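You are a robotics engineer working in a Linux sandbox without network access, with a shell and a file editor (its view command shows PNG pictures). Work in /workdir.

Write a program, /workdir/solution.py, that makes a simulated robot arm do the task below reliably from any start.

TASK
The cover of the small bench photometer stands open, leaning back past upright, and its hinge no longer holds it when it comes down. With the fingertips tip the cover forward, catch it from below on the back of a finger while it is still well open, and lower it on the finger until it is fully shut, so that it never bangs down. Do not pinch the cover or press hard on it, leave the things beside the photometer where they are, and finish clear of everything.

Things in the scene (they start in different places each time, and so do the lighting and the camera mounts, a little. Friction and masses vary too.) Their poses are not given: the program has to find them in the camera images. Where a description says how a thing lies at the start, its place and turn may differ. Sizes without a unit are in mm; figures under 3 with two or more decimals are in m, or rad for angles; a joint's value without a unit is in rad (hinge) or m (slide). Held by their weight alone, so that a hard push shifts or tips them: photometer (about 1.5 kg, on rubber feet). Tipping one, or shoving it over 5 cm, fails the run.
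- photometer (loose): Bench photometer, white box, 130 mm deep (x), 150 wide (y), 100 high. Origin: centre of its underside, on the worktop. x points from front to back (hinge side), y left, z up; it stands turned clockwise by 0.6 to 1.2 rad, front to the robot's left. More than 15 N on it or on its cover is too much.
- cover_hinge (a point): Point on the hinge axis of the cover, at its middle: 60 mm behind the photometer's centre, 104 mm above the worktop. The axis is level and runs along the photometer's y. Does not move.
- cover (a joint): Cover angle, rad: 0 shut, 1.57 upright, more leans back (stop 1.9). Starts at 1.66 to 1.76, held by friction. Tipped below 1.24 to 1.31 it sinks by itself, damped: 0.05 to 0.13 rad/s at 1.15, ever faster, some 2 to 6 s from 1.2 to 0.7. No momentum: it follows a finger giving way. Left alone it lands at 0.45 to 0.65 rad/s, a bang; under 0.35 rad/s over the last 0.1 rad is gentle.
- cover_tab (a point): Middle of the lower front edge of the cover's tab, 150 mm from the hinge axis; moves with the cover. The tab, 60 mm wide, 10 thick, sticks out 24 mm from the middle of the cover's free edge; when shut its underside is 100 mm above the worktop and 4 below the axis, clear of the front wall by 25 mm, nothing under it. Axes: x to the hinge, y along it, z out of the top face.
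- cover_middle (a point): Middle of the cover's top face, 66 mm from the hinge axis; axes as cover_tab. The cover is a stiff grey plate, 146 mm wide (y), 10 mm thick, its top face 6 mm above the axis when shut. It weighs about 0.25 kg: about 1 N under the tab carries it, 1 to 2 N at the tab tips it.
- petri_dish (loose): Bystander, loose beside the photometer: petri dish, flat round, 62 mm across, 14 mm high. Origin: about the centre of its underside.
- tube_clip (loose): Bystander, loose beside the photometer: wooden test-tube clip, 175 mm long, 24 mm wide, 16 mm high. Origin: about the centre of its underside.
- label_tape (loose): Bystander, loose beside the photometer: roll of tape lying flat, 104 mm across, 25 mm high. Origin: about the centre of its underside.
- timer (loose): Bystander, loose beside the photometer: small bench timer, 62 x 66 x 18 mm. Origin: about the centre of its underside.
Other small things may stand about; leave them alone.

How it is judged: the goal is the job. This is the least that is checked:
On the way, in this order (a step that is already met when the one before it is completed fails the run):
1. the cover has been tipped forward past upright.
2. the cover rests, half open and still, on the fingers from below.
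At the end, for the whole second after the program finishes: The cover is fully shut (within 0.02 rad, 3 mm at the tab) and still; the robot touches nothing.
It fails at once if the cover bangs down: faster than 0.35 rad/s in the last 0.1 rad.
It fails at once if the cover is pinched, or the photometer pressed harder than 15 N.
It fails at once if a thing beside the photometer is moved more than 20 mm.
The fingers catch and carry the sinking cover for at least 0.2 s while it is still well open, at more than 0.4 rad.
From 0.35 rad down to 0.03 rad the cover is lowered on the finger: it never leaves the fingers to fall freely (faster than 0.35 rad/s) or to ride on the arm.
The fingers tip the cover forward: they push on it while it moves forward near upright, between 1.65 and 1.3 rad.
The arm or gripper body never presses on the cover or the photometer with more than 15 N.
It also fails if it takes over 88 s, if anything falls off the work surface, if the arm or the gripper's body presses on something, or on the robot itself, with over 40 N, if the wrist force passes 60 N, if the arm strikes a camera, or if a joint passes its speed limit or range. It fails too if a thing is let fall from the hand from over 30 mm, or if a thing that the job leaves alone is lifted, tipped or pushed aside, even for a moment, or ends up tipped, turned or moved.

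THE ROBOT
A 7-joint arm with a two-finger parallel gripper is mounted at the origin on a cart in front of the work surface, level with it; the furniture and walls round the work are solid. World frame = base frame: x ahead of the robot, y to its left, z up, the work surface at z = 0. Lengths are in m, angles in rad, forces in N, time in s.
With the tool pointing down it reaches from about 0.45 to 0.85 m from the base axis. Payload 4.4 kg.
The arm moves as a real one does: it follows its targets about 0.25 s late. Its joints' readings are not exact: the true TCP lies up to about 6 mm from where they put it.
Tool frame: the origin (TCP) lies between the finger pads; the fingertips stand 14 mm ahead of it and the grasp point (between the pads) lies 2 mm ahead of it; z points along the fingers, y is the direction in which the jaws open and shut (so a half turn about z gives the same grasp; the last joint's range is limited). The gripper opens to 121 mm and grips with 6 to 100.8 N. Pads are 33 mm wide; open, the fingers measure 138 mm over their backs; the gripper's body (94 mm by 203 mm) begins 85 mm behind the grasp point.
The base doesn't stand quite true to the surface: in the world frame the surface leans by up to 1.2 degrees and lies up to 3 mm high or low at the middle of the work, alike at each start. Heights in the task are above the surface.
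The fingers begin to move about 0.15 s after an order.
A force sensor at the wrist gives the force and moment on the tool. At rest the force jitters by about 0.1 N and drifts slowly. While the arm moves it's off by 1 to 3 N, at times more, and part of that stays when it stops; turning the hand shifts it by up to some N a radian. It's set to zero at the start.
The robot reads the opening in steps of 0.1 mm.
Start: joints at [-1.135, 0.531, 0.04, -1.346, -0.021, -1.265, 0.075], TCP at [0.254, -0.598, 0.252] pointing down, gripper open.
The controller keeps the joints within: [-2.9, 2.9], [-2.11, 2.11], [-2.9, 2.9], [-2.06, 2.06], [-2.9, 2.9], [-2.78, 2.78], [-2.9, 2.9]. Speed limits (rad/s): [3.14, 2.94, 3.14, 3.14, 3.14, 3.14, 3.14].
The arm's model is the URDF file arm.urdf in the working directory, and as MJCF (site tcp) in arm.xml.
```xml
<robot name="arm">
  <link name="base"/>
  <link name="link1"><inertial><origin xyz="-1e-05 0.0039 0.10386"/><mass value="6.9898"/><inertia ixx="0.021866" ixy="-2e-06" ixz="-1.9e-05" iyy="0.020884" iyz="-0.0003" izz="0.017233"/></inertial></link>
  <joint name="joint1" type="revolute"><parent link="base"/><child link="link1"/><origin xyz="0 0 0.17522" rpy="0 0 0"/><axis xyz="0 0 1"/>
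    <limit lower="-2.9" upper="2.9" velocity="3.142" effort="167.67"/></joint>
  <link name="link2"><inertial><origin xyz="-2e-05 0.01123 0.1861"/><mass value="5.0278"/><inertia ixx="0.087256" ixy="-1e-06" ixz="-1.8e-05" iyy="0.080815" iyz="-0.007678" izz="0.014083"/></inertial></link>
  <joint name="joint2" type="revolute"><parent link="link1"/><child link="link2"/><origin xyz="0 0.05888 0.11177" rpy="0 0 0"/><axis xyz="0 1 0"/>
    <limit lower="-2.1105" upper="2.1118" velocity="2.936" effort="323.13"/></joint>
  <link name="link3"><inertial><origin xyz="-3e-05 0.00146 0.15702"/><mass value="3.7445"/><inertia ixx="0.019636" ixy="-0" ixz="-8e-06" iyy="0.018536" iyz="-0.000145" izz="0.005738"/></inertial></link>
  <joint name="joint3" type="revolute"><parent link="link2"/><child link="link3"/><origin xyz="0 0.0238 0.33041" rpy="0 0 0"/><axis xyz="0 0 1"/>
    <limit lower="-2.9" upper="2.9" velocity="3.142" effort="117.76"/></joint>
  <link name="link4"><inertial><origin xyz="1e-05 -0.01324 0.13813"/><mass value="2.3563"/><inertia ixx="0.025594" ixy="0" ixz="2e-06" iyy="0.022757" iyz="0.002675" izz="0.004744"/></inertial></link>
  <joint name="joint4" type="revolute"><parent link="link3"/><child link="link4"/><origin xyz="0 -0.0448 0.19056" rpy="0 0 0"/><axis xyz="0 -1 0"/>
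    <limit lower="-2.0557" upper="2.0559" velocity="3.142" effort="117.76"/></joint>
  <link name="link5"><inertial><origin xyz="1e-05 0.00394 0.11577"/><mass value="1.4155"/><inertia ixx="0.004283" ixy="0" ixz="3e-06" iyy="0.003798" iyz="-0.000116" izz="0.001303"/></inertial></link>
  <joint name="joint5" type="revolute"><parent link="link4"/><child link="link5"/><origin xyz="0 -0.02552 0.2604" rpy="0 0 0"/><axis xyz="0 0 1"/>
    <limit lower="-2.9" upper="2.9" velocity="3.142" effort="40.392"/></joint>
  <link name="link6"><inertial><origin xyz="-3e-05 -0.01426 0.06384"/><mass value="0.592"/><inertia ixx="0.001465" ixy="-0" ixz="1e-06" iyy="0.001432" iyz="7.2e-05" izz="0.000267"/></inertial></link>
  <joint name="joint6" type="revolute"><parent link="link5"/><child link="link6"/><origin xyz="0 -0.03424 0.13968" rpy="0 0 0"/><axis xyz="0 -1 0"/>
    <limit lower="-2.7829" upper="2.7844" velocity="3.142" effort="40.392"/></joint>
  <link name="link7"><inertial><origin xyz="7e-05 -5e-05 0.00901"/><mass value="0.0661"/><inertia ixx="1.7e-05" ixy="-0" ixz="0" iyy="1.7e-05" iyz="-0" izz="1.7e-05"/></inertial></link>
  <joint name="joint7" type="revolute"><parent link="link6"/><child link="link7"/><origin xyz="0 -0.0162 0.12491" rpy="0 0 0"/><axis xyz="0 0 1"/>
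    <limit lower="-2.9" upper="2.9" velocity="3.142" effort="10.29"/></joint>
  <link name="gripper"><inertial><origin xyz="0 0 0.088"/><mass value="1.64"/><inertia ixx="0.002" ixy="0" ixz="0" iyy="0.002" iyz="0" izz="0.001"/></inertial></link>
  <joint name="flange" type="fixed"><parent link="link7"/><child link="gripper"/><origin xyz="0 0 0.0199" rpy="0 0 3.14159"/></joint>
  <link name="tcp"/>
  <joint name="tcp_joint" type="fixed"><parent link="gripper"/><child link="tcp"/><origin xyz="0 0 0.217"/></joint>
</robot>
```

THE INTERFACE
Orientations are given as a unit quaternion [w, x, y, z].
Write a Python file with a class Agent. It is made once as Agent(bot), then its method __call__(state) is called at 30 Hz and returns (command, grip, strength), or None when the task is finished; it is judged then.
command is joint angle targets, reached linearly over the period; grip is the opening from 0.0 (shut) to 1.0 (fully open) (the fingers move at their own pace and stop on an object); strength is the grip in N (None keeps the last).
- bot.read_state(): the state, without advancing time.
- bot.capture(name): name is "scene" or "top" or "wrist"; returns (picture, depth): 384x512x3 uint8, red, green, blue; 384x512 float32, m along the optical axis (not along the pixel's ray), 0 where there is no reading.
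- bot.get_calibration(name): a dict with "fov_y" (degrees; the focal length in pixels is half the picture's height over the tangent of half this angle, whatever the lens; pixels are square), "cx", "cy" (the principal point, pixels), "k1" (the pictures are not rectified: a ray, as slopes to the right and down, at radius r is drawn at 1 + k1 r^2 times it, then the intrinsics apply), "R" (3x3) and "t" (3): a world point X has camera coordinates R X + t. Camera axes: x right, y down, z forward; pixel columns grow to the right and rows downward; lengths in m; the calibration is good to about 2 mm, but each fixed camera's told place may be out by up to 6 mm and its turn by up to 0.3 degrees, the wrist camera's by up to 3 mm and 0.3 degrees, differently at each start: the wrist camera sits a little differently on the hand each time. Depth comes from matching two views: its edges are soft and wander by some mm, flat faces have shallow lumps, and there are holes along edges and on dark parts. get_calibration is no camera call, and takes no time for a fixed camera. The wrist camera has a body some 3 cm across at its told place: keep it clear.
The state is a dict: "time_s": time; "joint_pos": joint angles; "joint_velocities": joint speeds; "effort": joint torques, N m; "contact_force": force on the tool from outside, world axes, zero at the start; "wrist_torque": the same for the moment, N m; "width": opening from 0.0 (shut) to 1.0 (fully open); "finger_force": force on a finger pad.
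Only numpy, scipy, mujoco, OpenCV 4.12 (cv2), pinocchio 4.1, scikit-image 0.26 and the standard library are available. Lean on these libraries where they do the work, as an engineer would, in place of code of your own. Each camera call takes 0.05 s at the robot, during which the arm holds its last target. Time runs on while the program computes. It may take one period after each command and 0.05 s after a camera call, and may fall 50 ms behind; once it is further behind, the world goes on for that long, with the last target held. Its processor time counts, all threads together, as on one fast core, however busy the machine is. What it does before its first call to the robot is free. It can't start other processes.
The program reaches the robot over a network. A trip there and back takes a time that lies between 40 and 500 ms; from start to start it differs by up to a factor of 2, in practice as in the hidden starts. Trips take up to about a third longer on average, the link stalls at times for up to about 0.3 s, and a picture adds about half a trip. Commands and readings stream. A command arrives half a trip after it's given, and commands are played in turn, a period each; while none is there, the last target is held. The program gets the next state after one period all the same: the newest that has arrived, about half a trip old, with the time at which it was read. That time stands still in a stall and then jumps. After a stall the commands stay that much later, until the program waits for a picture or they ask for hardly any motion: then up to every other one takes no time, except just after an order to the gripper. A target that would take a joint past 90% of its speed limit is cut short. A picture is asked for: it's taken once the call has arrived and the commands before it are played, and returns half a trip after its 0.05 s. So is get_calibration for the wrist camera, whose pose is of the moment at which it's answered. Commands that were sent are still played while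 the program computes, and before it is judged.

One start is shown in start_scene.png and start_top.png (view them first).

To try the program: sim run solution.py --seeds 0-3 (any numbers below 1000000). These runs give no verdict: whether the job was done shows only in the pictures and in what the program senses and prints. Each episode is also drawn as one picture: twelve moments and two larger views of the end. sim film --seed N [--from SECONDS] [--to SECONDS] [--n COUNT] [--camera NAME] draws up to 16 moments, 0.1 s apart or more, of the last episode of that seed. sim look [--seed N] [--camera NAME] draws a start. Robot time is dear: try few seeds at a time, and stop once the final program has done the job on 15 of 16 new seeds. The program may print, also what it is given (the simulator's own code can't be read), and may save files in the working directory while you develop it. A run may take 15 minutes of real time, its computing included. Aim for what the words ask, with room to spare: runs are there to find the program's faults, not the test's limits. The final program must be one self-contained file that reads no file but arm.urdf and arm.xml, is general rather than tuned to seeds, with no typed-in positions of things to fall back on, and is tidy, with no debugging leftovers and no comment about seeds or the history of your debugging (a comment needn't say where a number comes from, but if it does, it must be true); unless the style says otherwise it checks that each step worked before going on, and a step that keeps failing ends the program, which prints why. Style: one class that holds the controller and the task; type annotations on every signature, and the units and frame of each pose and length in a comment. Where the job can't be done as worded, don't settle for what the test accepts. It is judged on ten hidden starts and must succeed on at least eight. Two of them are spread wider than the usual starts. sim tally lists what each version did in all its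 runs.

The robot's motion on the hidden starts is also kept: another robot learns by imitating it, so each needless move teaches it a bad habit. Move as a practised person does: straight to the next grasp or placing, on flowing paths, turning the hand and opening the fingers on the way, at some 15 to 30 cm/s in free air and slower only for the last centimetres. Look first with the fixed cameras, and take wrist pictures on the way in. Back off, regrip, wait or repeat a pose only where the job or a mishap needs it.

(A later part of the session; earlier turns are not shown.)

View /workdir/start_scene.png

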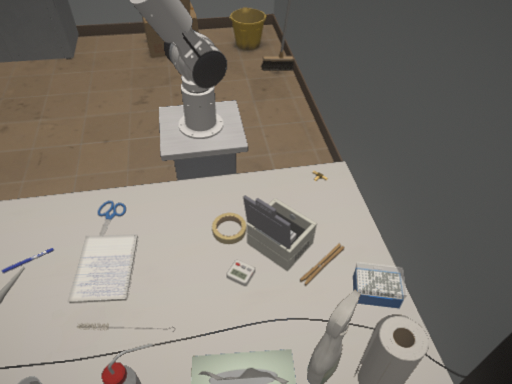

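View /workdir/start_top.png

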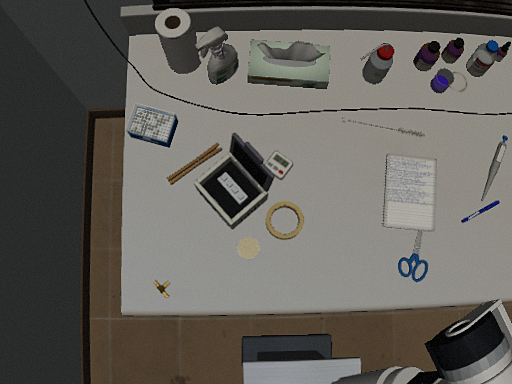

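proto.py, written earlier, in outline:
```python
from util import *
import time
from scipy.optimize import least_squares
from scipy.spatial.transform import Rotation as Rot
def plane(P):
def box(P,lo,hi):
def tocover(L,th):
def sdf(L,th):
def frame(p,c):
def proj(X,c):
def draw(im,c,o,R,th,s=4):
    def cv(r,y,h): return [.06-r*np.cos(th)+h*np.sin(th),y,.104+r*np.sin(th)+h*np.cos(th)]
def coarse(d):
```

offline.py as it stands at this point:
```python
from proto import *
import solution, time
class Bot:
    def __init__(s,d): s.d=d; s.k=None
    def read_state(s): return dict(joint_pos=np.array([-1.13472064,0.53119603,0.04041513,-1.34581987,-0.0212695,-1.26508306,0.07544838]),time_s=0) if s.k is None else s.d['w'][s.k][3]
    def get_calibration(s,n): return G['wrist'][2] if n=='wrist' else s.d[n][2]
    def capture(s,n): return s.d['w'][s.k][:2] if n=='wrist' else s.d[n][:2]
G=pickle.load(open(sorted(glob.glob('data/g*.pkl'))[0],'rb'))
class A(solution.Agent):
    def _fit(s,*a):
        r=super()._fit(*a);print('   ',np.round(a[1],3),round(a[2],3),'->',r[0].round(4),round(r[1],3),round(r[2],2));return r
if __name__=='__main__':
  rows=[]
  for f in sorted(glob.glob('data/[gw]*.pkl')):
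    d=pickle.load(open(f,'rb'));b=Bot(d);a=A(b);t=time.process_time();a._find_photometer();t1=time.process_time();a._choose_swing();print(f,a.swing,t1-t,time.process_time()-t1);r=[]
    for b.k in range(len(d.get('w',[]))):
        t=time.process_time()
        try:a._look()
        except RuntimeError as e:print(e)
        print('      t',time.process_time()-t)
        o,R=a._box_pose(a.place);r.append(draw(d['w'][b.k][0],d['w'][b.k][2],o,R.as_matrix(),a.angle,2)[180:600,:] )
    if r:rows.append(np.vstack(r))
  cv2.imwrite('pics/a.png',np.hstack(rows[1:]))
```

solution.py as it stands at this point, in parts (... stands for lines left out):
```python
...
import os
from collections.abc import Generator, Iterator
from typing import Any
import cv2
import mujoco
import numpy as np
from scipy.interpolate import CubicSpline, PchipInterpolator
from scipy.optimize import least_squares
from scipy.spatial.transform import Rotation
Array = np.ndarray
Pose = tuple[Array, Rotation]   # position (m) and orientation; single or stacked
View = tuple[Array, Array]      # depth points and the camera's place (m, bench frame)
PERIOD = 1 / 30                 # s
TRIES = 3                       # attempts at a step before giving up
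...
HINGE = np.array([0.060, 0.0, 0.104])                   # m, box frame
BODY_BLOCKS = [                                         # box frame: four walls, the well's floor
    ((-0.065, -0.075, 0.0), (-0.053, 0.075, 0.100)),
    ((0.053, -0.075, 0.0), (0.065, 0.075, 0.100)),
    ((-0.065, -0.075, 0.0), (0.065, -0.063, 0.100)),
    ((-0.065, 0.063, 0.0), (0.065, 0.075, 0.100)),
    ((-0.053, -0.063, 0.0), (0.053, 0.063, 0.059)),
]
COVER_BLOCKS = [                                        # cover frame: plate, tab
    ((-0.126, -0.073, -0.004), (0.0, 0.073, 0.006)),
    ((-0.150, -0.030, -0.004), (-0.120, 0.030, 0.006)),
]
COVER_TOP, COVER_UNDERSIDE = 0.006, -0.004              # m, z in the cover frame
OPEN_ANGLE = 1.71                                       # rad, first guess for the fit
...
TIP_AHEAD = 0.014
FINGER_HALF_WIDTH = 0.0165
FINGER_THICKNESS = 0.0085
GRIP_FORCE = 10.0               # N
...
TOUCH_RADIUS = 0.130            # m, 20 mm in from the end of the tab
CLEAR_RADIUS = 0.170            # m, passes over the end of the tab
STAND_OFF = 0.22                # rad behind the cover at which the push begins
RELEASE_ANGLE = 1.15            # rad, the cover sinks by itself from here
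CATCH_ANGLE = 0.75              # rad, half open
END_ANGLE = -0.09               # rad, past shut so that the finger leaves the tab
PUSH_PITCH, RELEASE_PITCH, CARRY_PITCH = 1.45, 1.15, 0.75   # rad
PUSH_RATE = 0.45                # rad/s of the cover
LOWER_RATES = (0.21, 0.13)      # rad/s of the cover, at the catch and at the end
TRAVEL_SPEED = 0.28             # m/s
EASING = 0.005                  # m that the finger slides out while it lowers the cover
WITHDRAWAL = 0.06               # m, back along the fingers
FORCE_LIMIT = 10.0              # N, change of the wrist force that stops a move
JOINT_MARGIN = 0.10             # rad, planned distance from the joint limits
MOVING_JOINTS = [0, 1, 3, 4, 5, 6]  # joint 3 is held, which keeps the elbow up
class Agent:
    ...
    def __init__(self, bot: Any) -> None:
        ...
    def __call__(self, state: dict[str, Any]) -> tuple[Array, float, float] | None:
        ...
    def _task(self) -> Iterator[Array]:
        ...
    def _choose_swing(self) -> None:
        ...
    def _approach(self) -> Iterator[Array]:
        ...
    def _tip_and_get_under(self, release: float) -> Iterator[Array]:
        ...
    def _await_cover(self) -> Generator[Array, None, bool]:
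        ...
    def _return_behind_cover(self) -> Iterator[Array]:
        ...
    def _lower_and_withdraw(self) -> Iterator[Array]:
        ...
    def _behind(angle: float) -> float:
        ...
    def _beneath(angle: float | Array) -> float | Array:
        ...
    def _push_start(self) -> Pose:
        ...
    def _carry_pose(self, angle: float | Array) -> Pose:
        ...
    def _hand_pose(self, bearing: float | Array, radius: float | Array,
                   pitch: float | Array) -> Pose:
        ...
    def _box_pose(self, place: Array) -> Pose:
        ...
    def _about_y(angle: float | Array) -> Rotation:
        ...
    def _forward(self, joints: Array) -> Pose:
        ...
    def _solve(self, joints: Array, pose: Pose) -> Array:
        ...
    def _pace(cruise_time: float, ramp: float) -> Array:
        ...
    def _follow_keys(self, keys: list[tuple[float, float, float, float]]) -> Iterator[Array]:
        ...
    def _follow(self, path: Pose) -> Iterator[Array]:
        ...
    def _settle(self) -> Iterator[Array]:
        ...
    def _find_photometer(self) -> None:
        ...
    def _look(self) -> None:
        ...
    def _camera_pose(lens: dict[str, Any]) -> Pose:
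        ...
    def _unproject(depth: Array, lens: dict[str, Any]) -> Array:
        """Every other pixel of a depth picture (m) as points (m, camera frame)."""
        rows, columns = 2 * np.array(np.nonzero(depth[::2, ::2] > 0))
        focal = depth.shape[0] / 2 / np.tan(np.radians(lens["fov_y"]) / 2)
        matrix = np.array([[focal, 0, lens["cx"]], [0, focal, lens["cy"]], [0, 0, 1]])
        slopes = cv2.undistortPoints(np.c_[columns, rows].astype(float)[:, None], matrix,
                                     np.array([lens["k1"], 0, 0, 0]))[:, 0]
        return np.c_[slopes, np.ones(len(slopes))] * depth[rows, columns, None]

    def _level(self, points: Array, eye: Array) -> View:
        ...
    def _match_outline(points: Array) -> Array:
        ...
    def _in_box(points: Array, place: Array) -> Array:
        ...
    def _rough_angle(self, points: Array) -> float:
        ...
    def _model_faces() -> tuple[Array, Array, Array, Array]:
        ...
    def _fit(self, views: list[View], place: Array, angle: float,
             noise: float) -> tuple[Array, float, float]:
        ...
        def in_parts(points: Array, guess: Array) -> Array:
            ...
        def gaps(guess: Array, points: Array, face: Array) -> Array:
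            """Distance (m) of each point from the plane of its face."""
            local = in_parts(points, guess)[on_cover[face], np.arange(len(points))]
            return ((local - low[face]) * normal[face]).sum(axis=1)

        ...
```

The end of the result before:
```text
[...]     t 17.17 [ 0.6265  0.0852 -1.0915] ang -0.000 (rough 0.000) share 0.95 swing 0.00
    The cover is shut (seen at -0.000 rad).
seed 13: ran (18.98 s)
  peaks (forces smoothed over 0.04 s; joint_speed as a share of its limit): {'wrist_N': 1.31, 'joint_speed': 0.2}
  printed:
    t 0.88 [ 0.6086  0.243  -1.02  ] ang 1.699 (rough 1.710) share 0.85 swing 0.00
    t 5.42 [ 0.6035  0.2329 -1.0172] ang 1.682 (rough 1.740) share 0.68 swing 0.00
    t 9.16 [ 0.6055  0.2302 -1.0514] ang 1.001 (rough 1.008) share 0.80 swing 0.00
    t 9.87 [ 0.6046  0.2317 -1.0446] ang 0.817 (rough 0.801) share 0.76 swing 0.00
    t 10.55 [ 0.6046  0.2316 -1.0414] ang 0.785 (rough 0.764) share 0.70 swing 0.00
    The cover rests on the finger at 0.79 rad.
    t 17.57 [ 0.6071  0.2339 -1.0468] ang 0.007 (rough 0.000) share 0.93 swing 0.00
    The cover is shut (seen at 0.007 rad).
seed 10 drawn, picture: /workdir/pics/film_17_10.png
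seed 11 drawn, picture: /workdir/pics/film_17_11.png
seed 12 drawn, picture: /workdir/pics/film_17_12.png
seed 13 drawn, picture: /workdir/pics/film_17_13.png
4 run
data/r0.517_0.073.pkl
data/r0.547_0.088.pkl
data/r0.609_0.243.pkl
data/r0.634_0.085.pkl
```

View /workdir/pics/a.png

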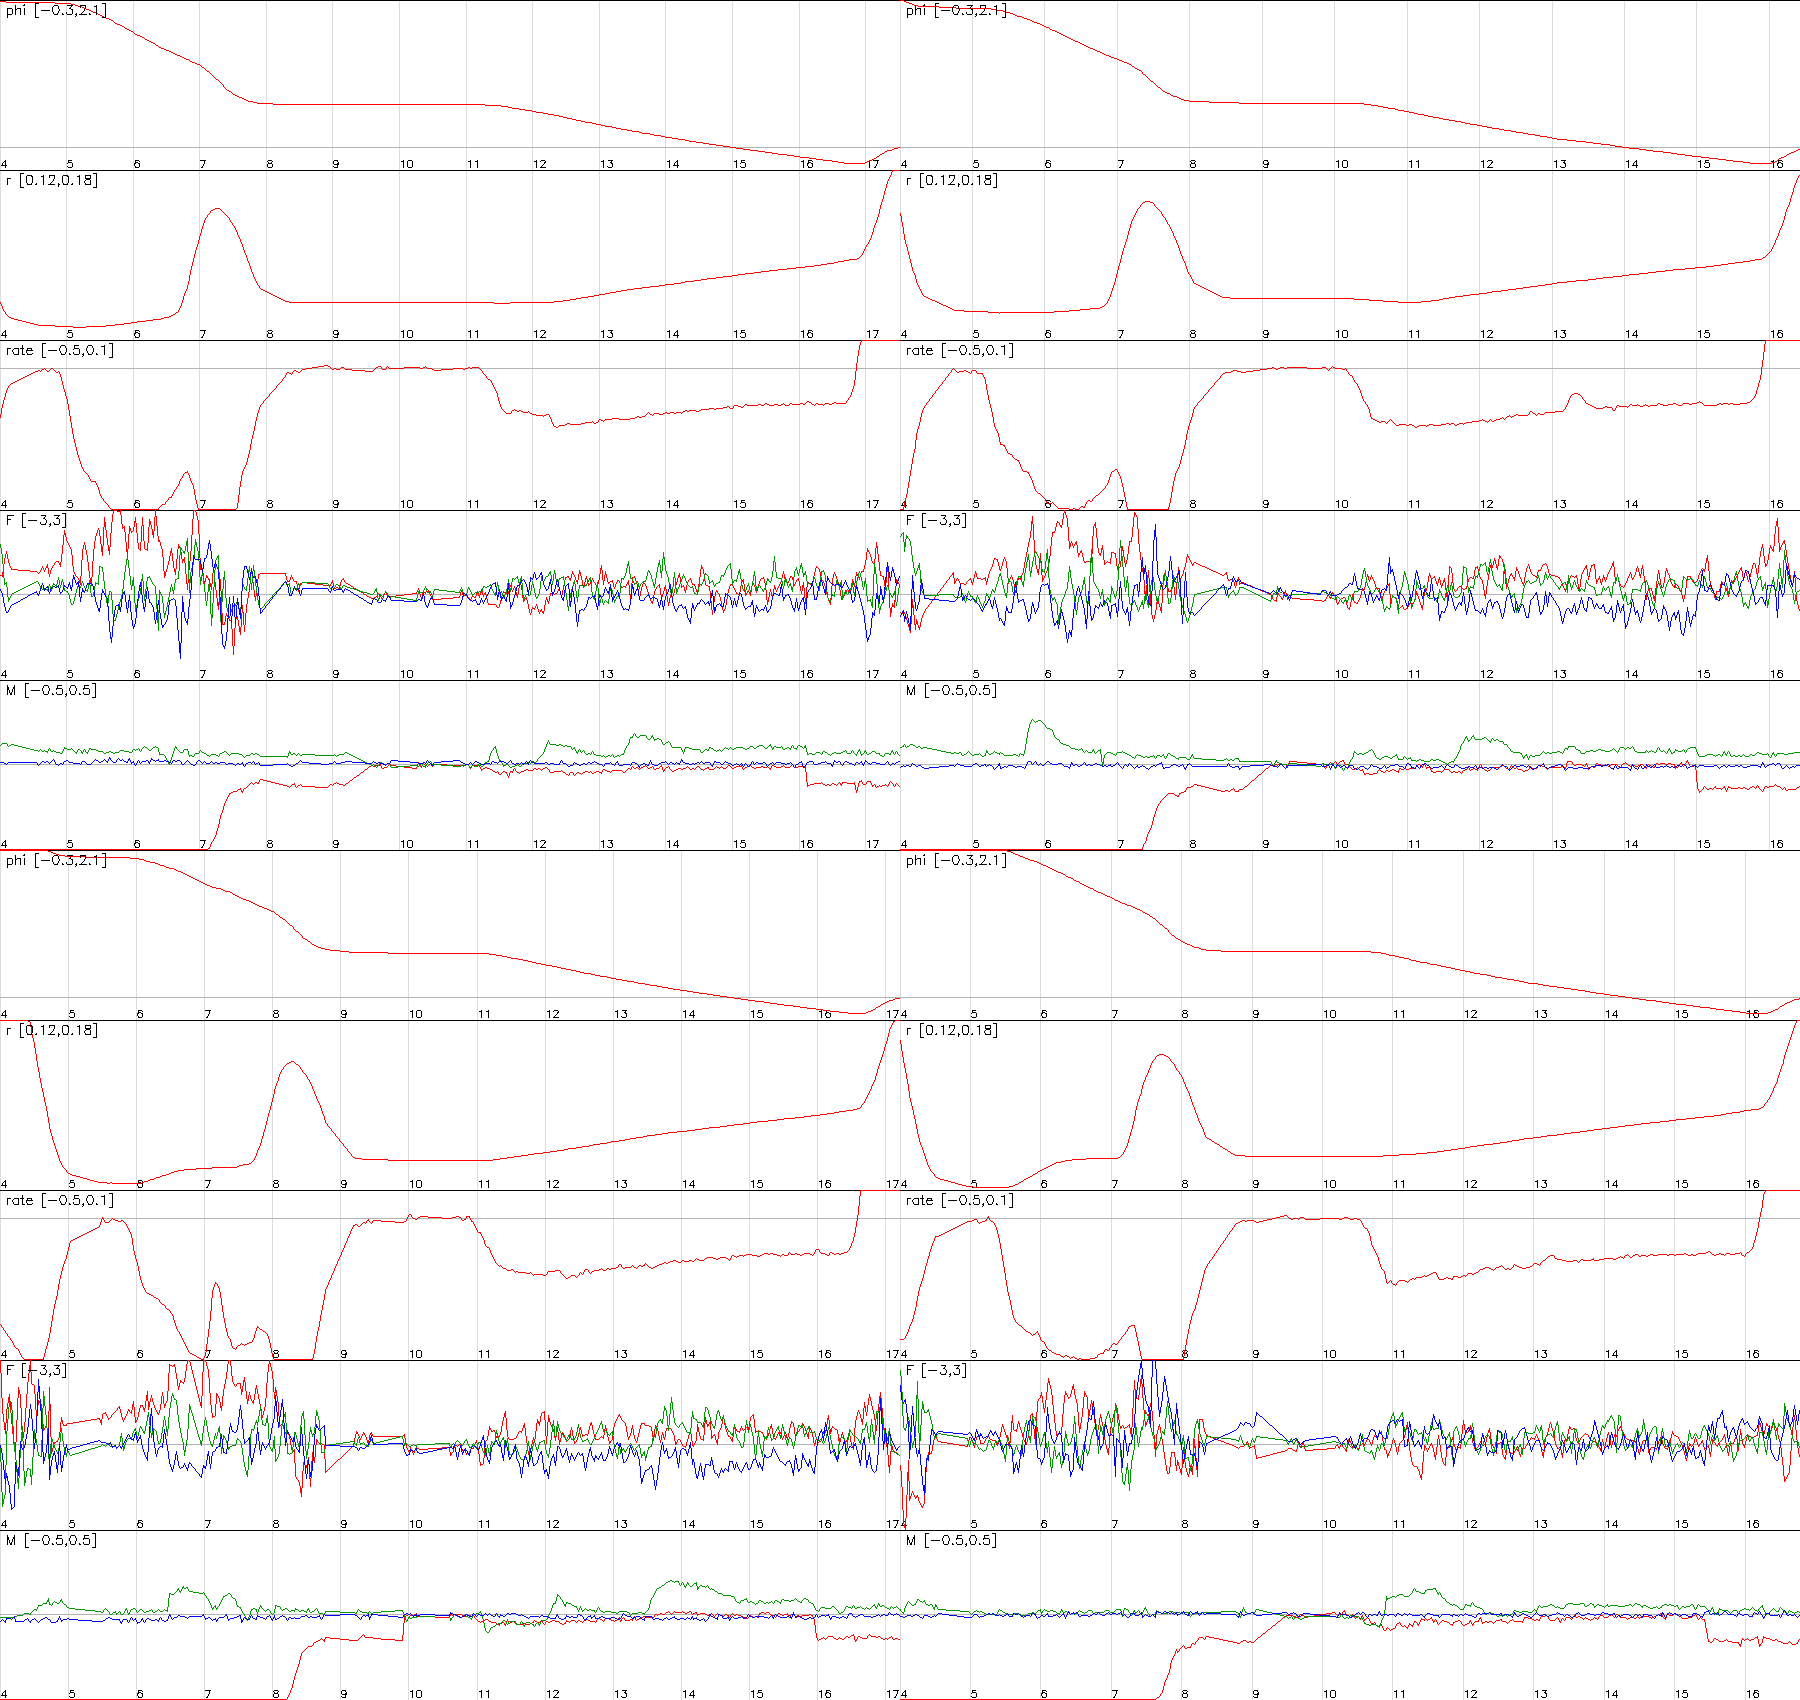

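```bash
cd /workdir; cat > re.py.txt <<'E'
E
rm re.py.txt; cat > refit.py <<'E'
from proto import *
import solution
from offline import Bot
class B2:
    def read_state(s): return s.st
    def capture(s,n): return s.pic
rows=[]
for f in sorted(glob.glob('data/r*.pkl')):
    d=pickle.load(open(f,'rb'));a=solution.Agent(Bot(None));a.bot=b=B2();a.wrist_mount=d['mount'];a.wrist_lens=d['lens'];a.place=d['looks'][0][2][0];r=[];print(f)
    for i,(_,st,res,bench,(n,pic)) in enumerate(d['looks'][1:]):
        b.st=st;b.pic=pic;a._look();o,R=a._box_pose(a.place);R=R.as_matrix()
        o2=np.r_[d['looks'][-2][2][0][:2],0]
        print('  ',((o-o2)@R*1000).round(1),round(a.place[2],3),round(a.angle,3),'was',round(res[1],3))
        p,T=fk(st['joint_pos']);Rc=(T@d['mount'][1].as_matrix()).T;c=dict(d['lens'],R=Rc,t=-Rc@(p+T@d['mount'][0]))
        if i in(0,len(d['looks'])-3): r.append(draw(pic[0],c,o,R,a.angle,3)[280:880,30:830] if i==0 else draw(pic[0],c,o,R,a.angle,3)[280:880,280:880])
    rows.append(np.hstack(r))
cv2.imwrite('pics/a.png',np.vstack(rows[:3]))
E
python refit.py
```

View /workdir/pics/a.png

```text
data/r0.517_0.073.pkl
   [-6.1  0.7 -7.3] -1.173 1.694 was 1.694
   [ 0.8  0.3 -4.7] -1.184 0.981 was 0.981
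   [ 0.1 -0.5 -4. ] -1.182 0.848 was 0.848
   [-0.1 -0.  -4. ] -1.181 0.778 was 0.778
   [ 0.   0.  -4.1] -1.182 0.729 was 0.729
   [ 0.   0.  -4.1] -1.183 0.725 was 0.725
   [ 0.1  1.4 -1.6] -1.186 0.013 was 0.013
data/r0.547_0.088.pkl
   [-5.2  2.  -3.9] -1.099 1.678 was 1.678
   [ 0.7  0.1 -4.8] -1.105 0.9 was 0.9
   [-0.1 -0.1 -4.3] -1.106 0.722 was 0.722
   [ 0.   0.  -4.2] -1.107 0.723 was 0.723
   [-0.2  1.1 -2.6] -1.109 0.005 was 0.005
data/r0.609_0.243.pkl
   [-1.7 -0.3 -0.5] -1.017 1.682 was 1.682
   [1.7 0.1 0.2] -1.051 1.001 was 1.001
   [-0.1  0.   1.5] -1.045 0.817 was 0.817
   [-0.  -0.   1.6] -1.041 0.785 was 0.785
   [-0.8  3.3  3. ] -1.047 0.007 was 0.007
data/r0.634_0.085.pkl
   [-1.1  3.9  1.4] -1.087 1.714 was 1.714
   [ 0.6 -0.4 -0.4] -1.096 0.964 was 0.964
   [0.  0.1 0.1] -1.092 0.748 was 0.748
   [-0.1 -0.   0.3] -1.095 0.747 was 0.747
   [0.1 1.3 1.2] -1.091 -0.0 was -0.0
```

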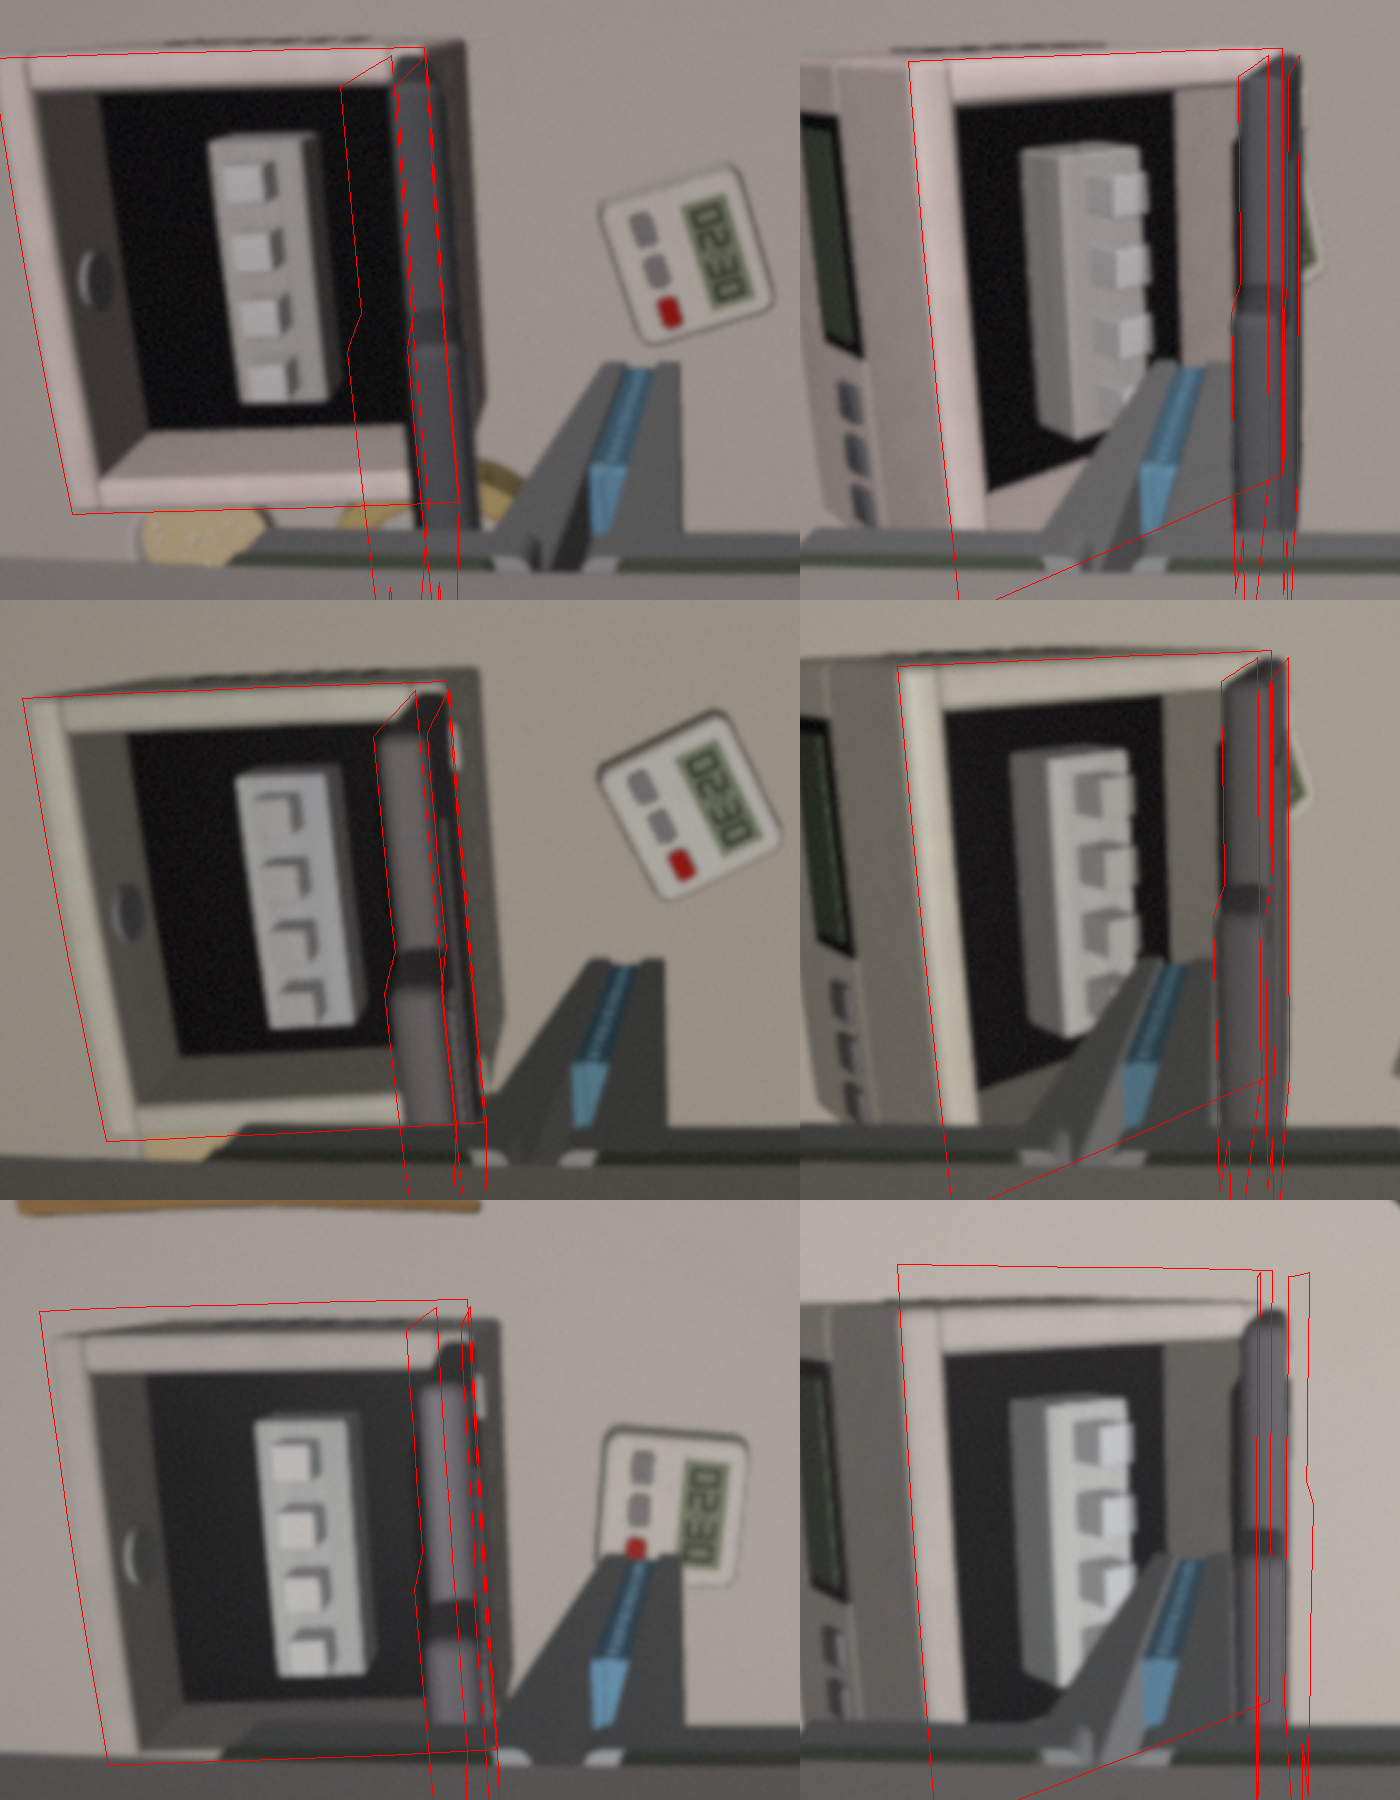

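```bash
cd /workdir; python - <<'E'
s=open('solution.py').read()
def rep(a,b):
    global s
    assert a in s,a
    s=s.replace(a,b)
rep('''            """Distance (m) of each point from the plane of its face."""
''','''            """Offsets (m) of the points from their faces."""
''')
rep("return ((local - low[face]) * normal[face]).sum(axis=1)","return (local - np.clip(local, low[face], high[face])).ravel()")
rep('''        """Every other pixel of a depth picture (m) as points (m, camera frame)."""
        rows, columns = 2 * np.array(np.nonzero(depth[::2, ::2] > 0))
''','''        """Every other depth pixel (m) as a point (m, camera frame), but for smeared edges."""
        step = cv2.morphologyEx(depth, cv2.MORPH_GRADIENT, np.ones((3, 3), np.uint8))
        rows, columns = 2 * np.array(np.nonzero((step < 0.025 * depth)[::2, ::2]))
''')
open('solution.py','w').write(s)
E
OMP_NUM_THREADS=1 python offline.py | grep -v '^data/w' | head -30; python refit.py
```

View /workdir/pics/a.png

```text
    [ 0.572  0.143 -0.6  ] 1.71 -> [ 0.5741  0.1424 -0.6608] 1.733 0.83
data/g0_31830.pkl 0.30000000000000004 0.19988362999999998 0.13184314799999997
    [ 0.602  0.113 -1.2  ] 1.71 -> [ 0.6056  0.1002 -1.1296] 1.678 0.84
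data/g1_31858.pkl 0.0 0.18689000300000003 0.018634618000000103
    [ 0.608  0.038 -1.2  ] 1.71 -> [ 0.6042  0.0289 -1.1378] 1.71 0.81
data/g2_34020.pkl 0.0 0.18547026199999994 0.017930688999999944
    [ 0.518  0.133 -0.8  ] 1.71 -> [ 0.5207  0.1235 -0.8532] 1.651 0.89
data/g3_34527.pkl 0.25 0.18347943100000008 0.1113814719999997
    [ 0.508  0.113 -1.2  ] 1.71 -> [ 0.5042  0.1112 -1.1844] 1.645 0.81
data/g4_44604.pkl 0.0 0.18255917199999994 0.018588729000000193
    [ 0.518  0.262 -1.   ] 1.71 -> [ 0.5189  0.2601 -0.9976] 1.702 0.88
data/g5_48310.pkl 0.0 0.16728657499999988 0.019377988000000013
    [ 0.572  0.143 -0.6  ] 1.71 -> [ 0.5741  0.1424 -0.6608] 1.733 0.83
    [ 0.574  0.142 -0.661] 1.676 -> [ 0.5611  0.1357 -0.6239] 1.731 0.83
      t 0.06757860000000004
    [ 0.561  0.136 -0.624] 1.721 -> [ 0.5607  0.1346 -0.6143] 1.744 0.88
      t 0.06813613299999988
    [ 0.561  0.135 -0.614] 1.753 -> [ 0.5622  0.1301 -0.6427] 1.742 0.98
      t 0.07038544700000005
    [ 0.562  0.13  -0.643] 1.736 -> [ 0.5662  0.1305 -0.6457] 1.734 0.99
      t 0.06727990199999967
    [ 0.608  0.038 -1.2  ] 1.71 -> [ 0.6042  0.0289 -1.1378] 1.71 0.81
    [ 0.604  0.029 -1.138] 1.684 -> [ 0.6013  0.0281 -1.1418] 1.701 0.82
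      t 0.08469937799999983
    [ 0.601  0.028 -1.142] 1.672 -> [ 0.6002  0.0278 -1.1401] 1.699 0.87
      t 0.06363397599999976
    [ 0.6    0.028 -1.14 ] 1.685 -> [ 0.6011  0.0255 -1.1458] 1.689 0.92
      t 0.0725855120000003
    [ 0.601  0.026 -1.146] 1.667 -> [ 0.6018  0.0252 -1.1461] 1.685 0.93
      t 0.0712503120000001
data/r0.517_0.073.pkl
   [-6.   0.4 -7.3] -1.178 1.754 was 1.694
   [ 0.8 -0.1 -4.7] -1.181 0.985 was 0.981
   [ 0.2 -0.6 -4. ] -1.184 0.851 was 0.848
   [-0.1 -0.4 -4. ] -1.182 0.717 was 0.778
   [-0.   0.1 -4.1] -1.184 0.717 was 0.729
   [ 0.  -0.3 -4.1] -1.182 0.739 was 0.725
   [ 0.1  0.  -1.7] -1.185 0.013 was 0.013
data/r0.547_0.088.pkl
   [-5.4  2.1 -3.9] -1.101 1.669 was 1.678
   [ 0.9  1.  -4.8] -1.101 0.907 was 0.9
   [-0.2  0.6 -4.3] -1.106 0.706 was 0.722
   [ 0.   0.3 -4.2] -1.106 0.71 was 0.723
   [-0.2  0.1 -2.6] -1.107 0.006 was 0.005
data/r0.609_0.243.pkl
   [-1.8 -8.4 -0.5] -1.027 1.675 was 1.682
   [  2.  -11.5   0.2] -1.042 1.006 was 1.001
   [  0.  -11.1   1.5] -1.041 0.832 was 0.817
   [ -0.  -11.6   1.6] -1.041 0.754 was 0.785
   [ -0.6 -10.5   3. ] -1.04 0.008 was 0.007
data/r0.634_0.085.pkl
   [-1.1  4.3  1.4] -1.086 1.709 was 1.714
   [ 0.9  1.5 -0.4] -1.094 0.973 was 0.964
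   [0.1 0.6 0.1] -1.091 0.739 was 0.748
   [-0.  -0.6  0.2] -1.094 0.742 was 0.747
   [0.2 0.2 1.1] -1.092 0.001 was -0.0
```

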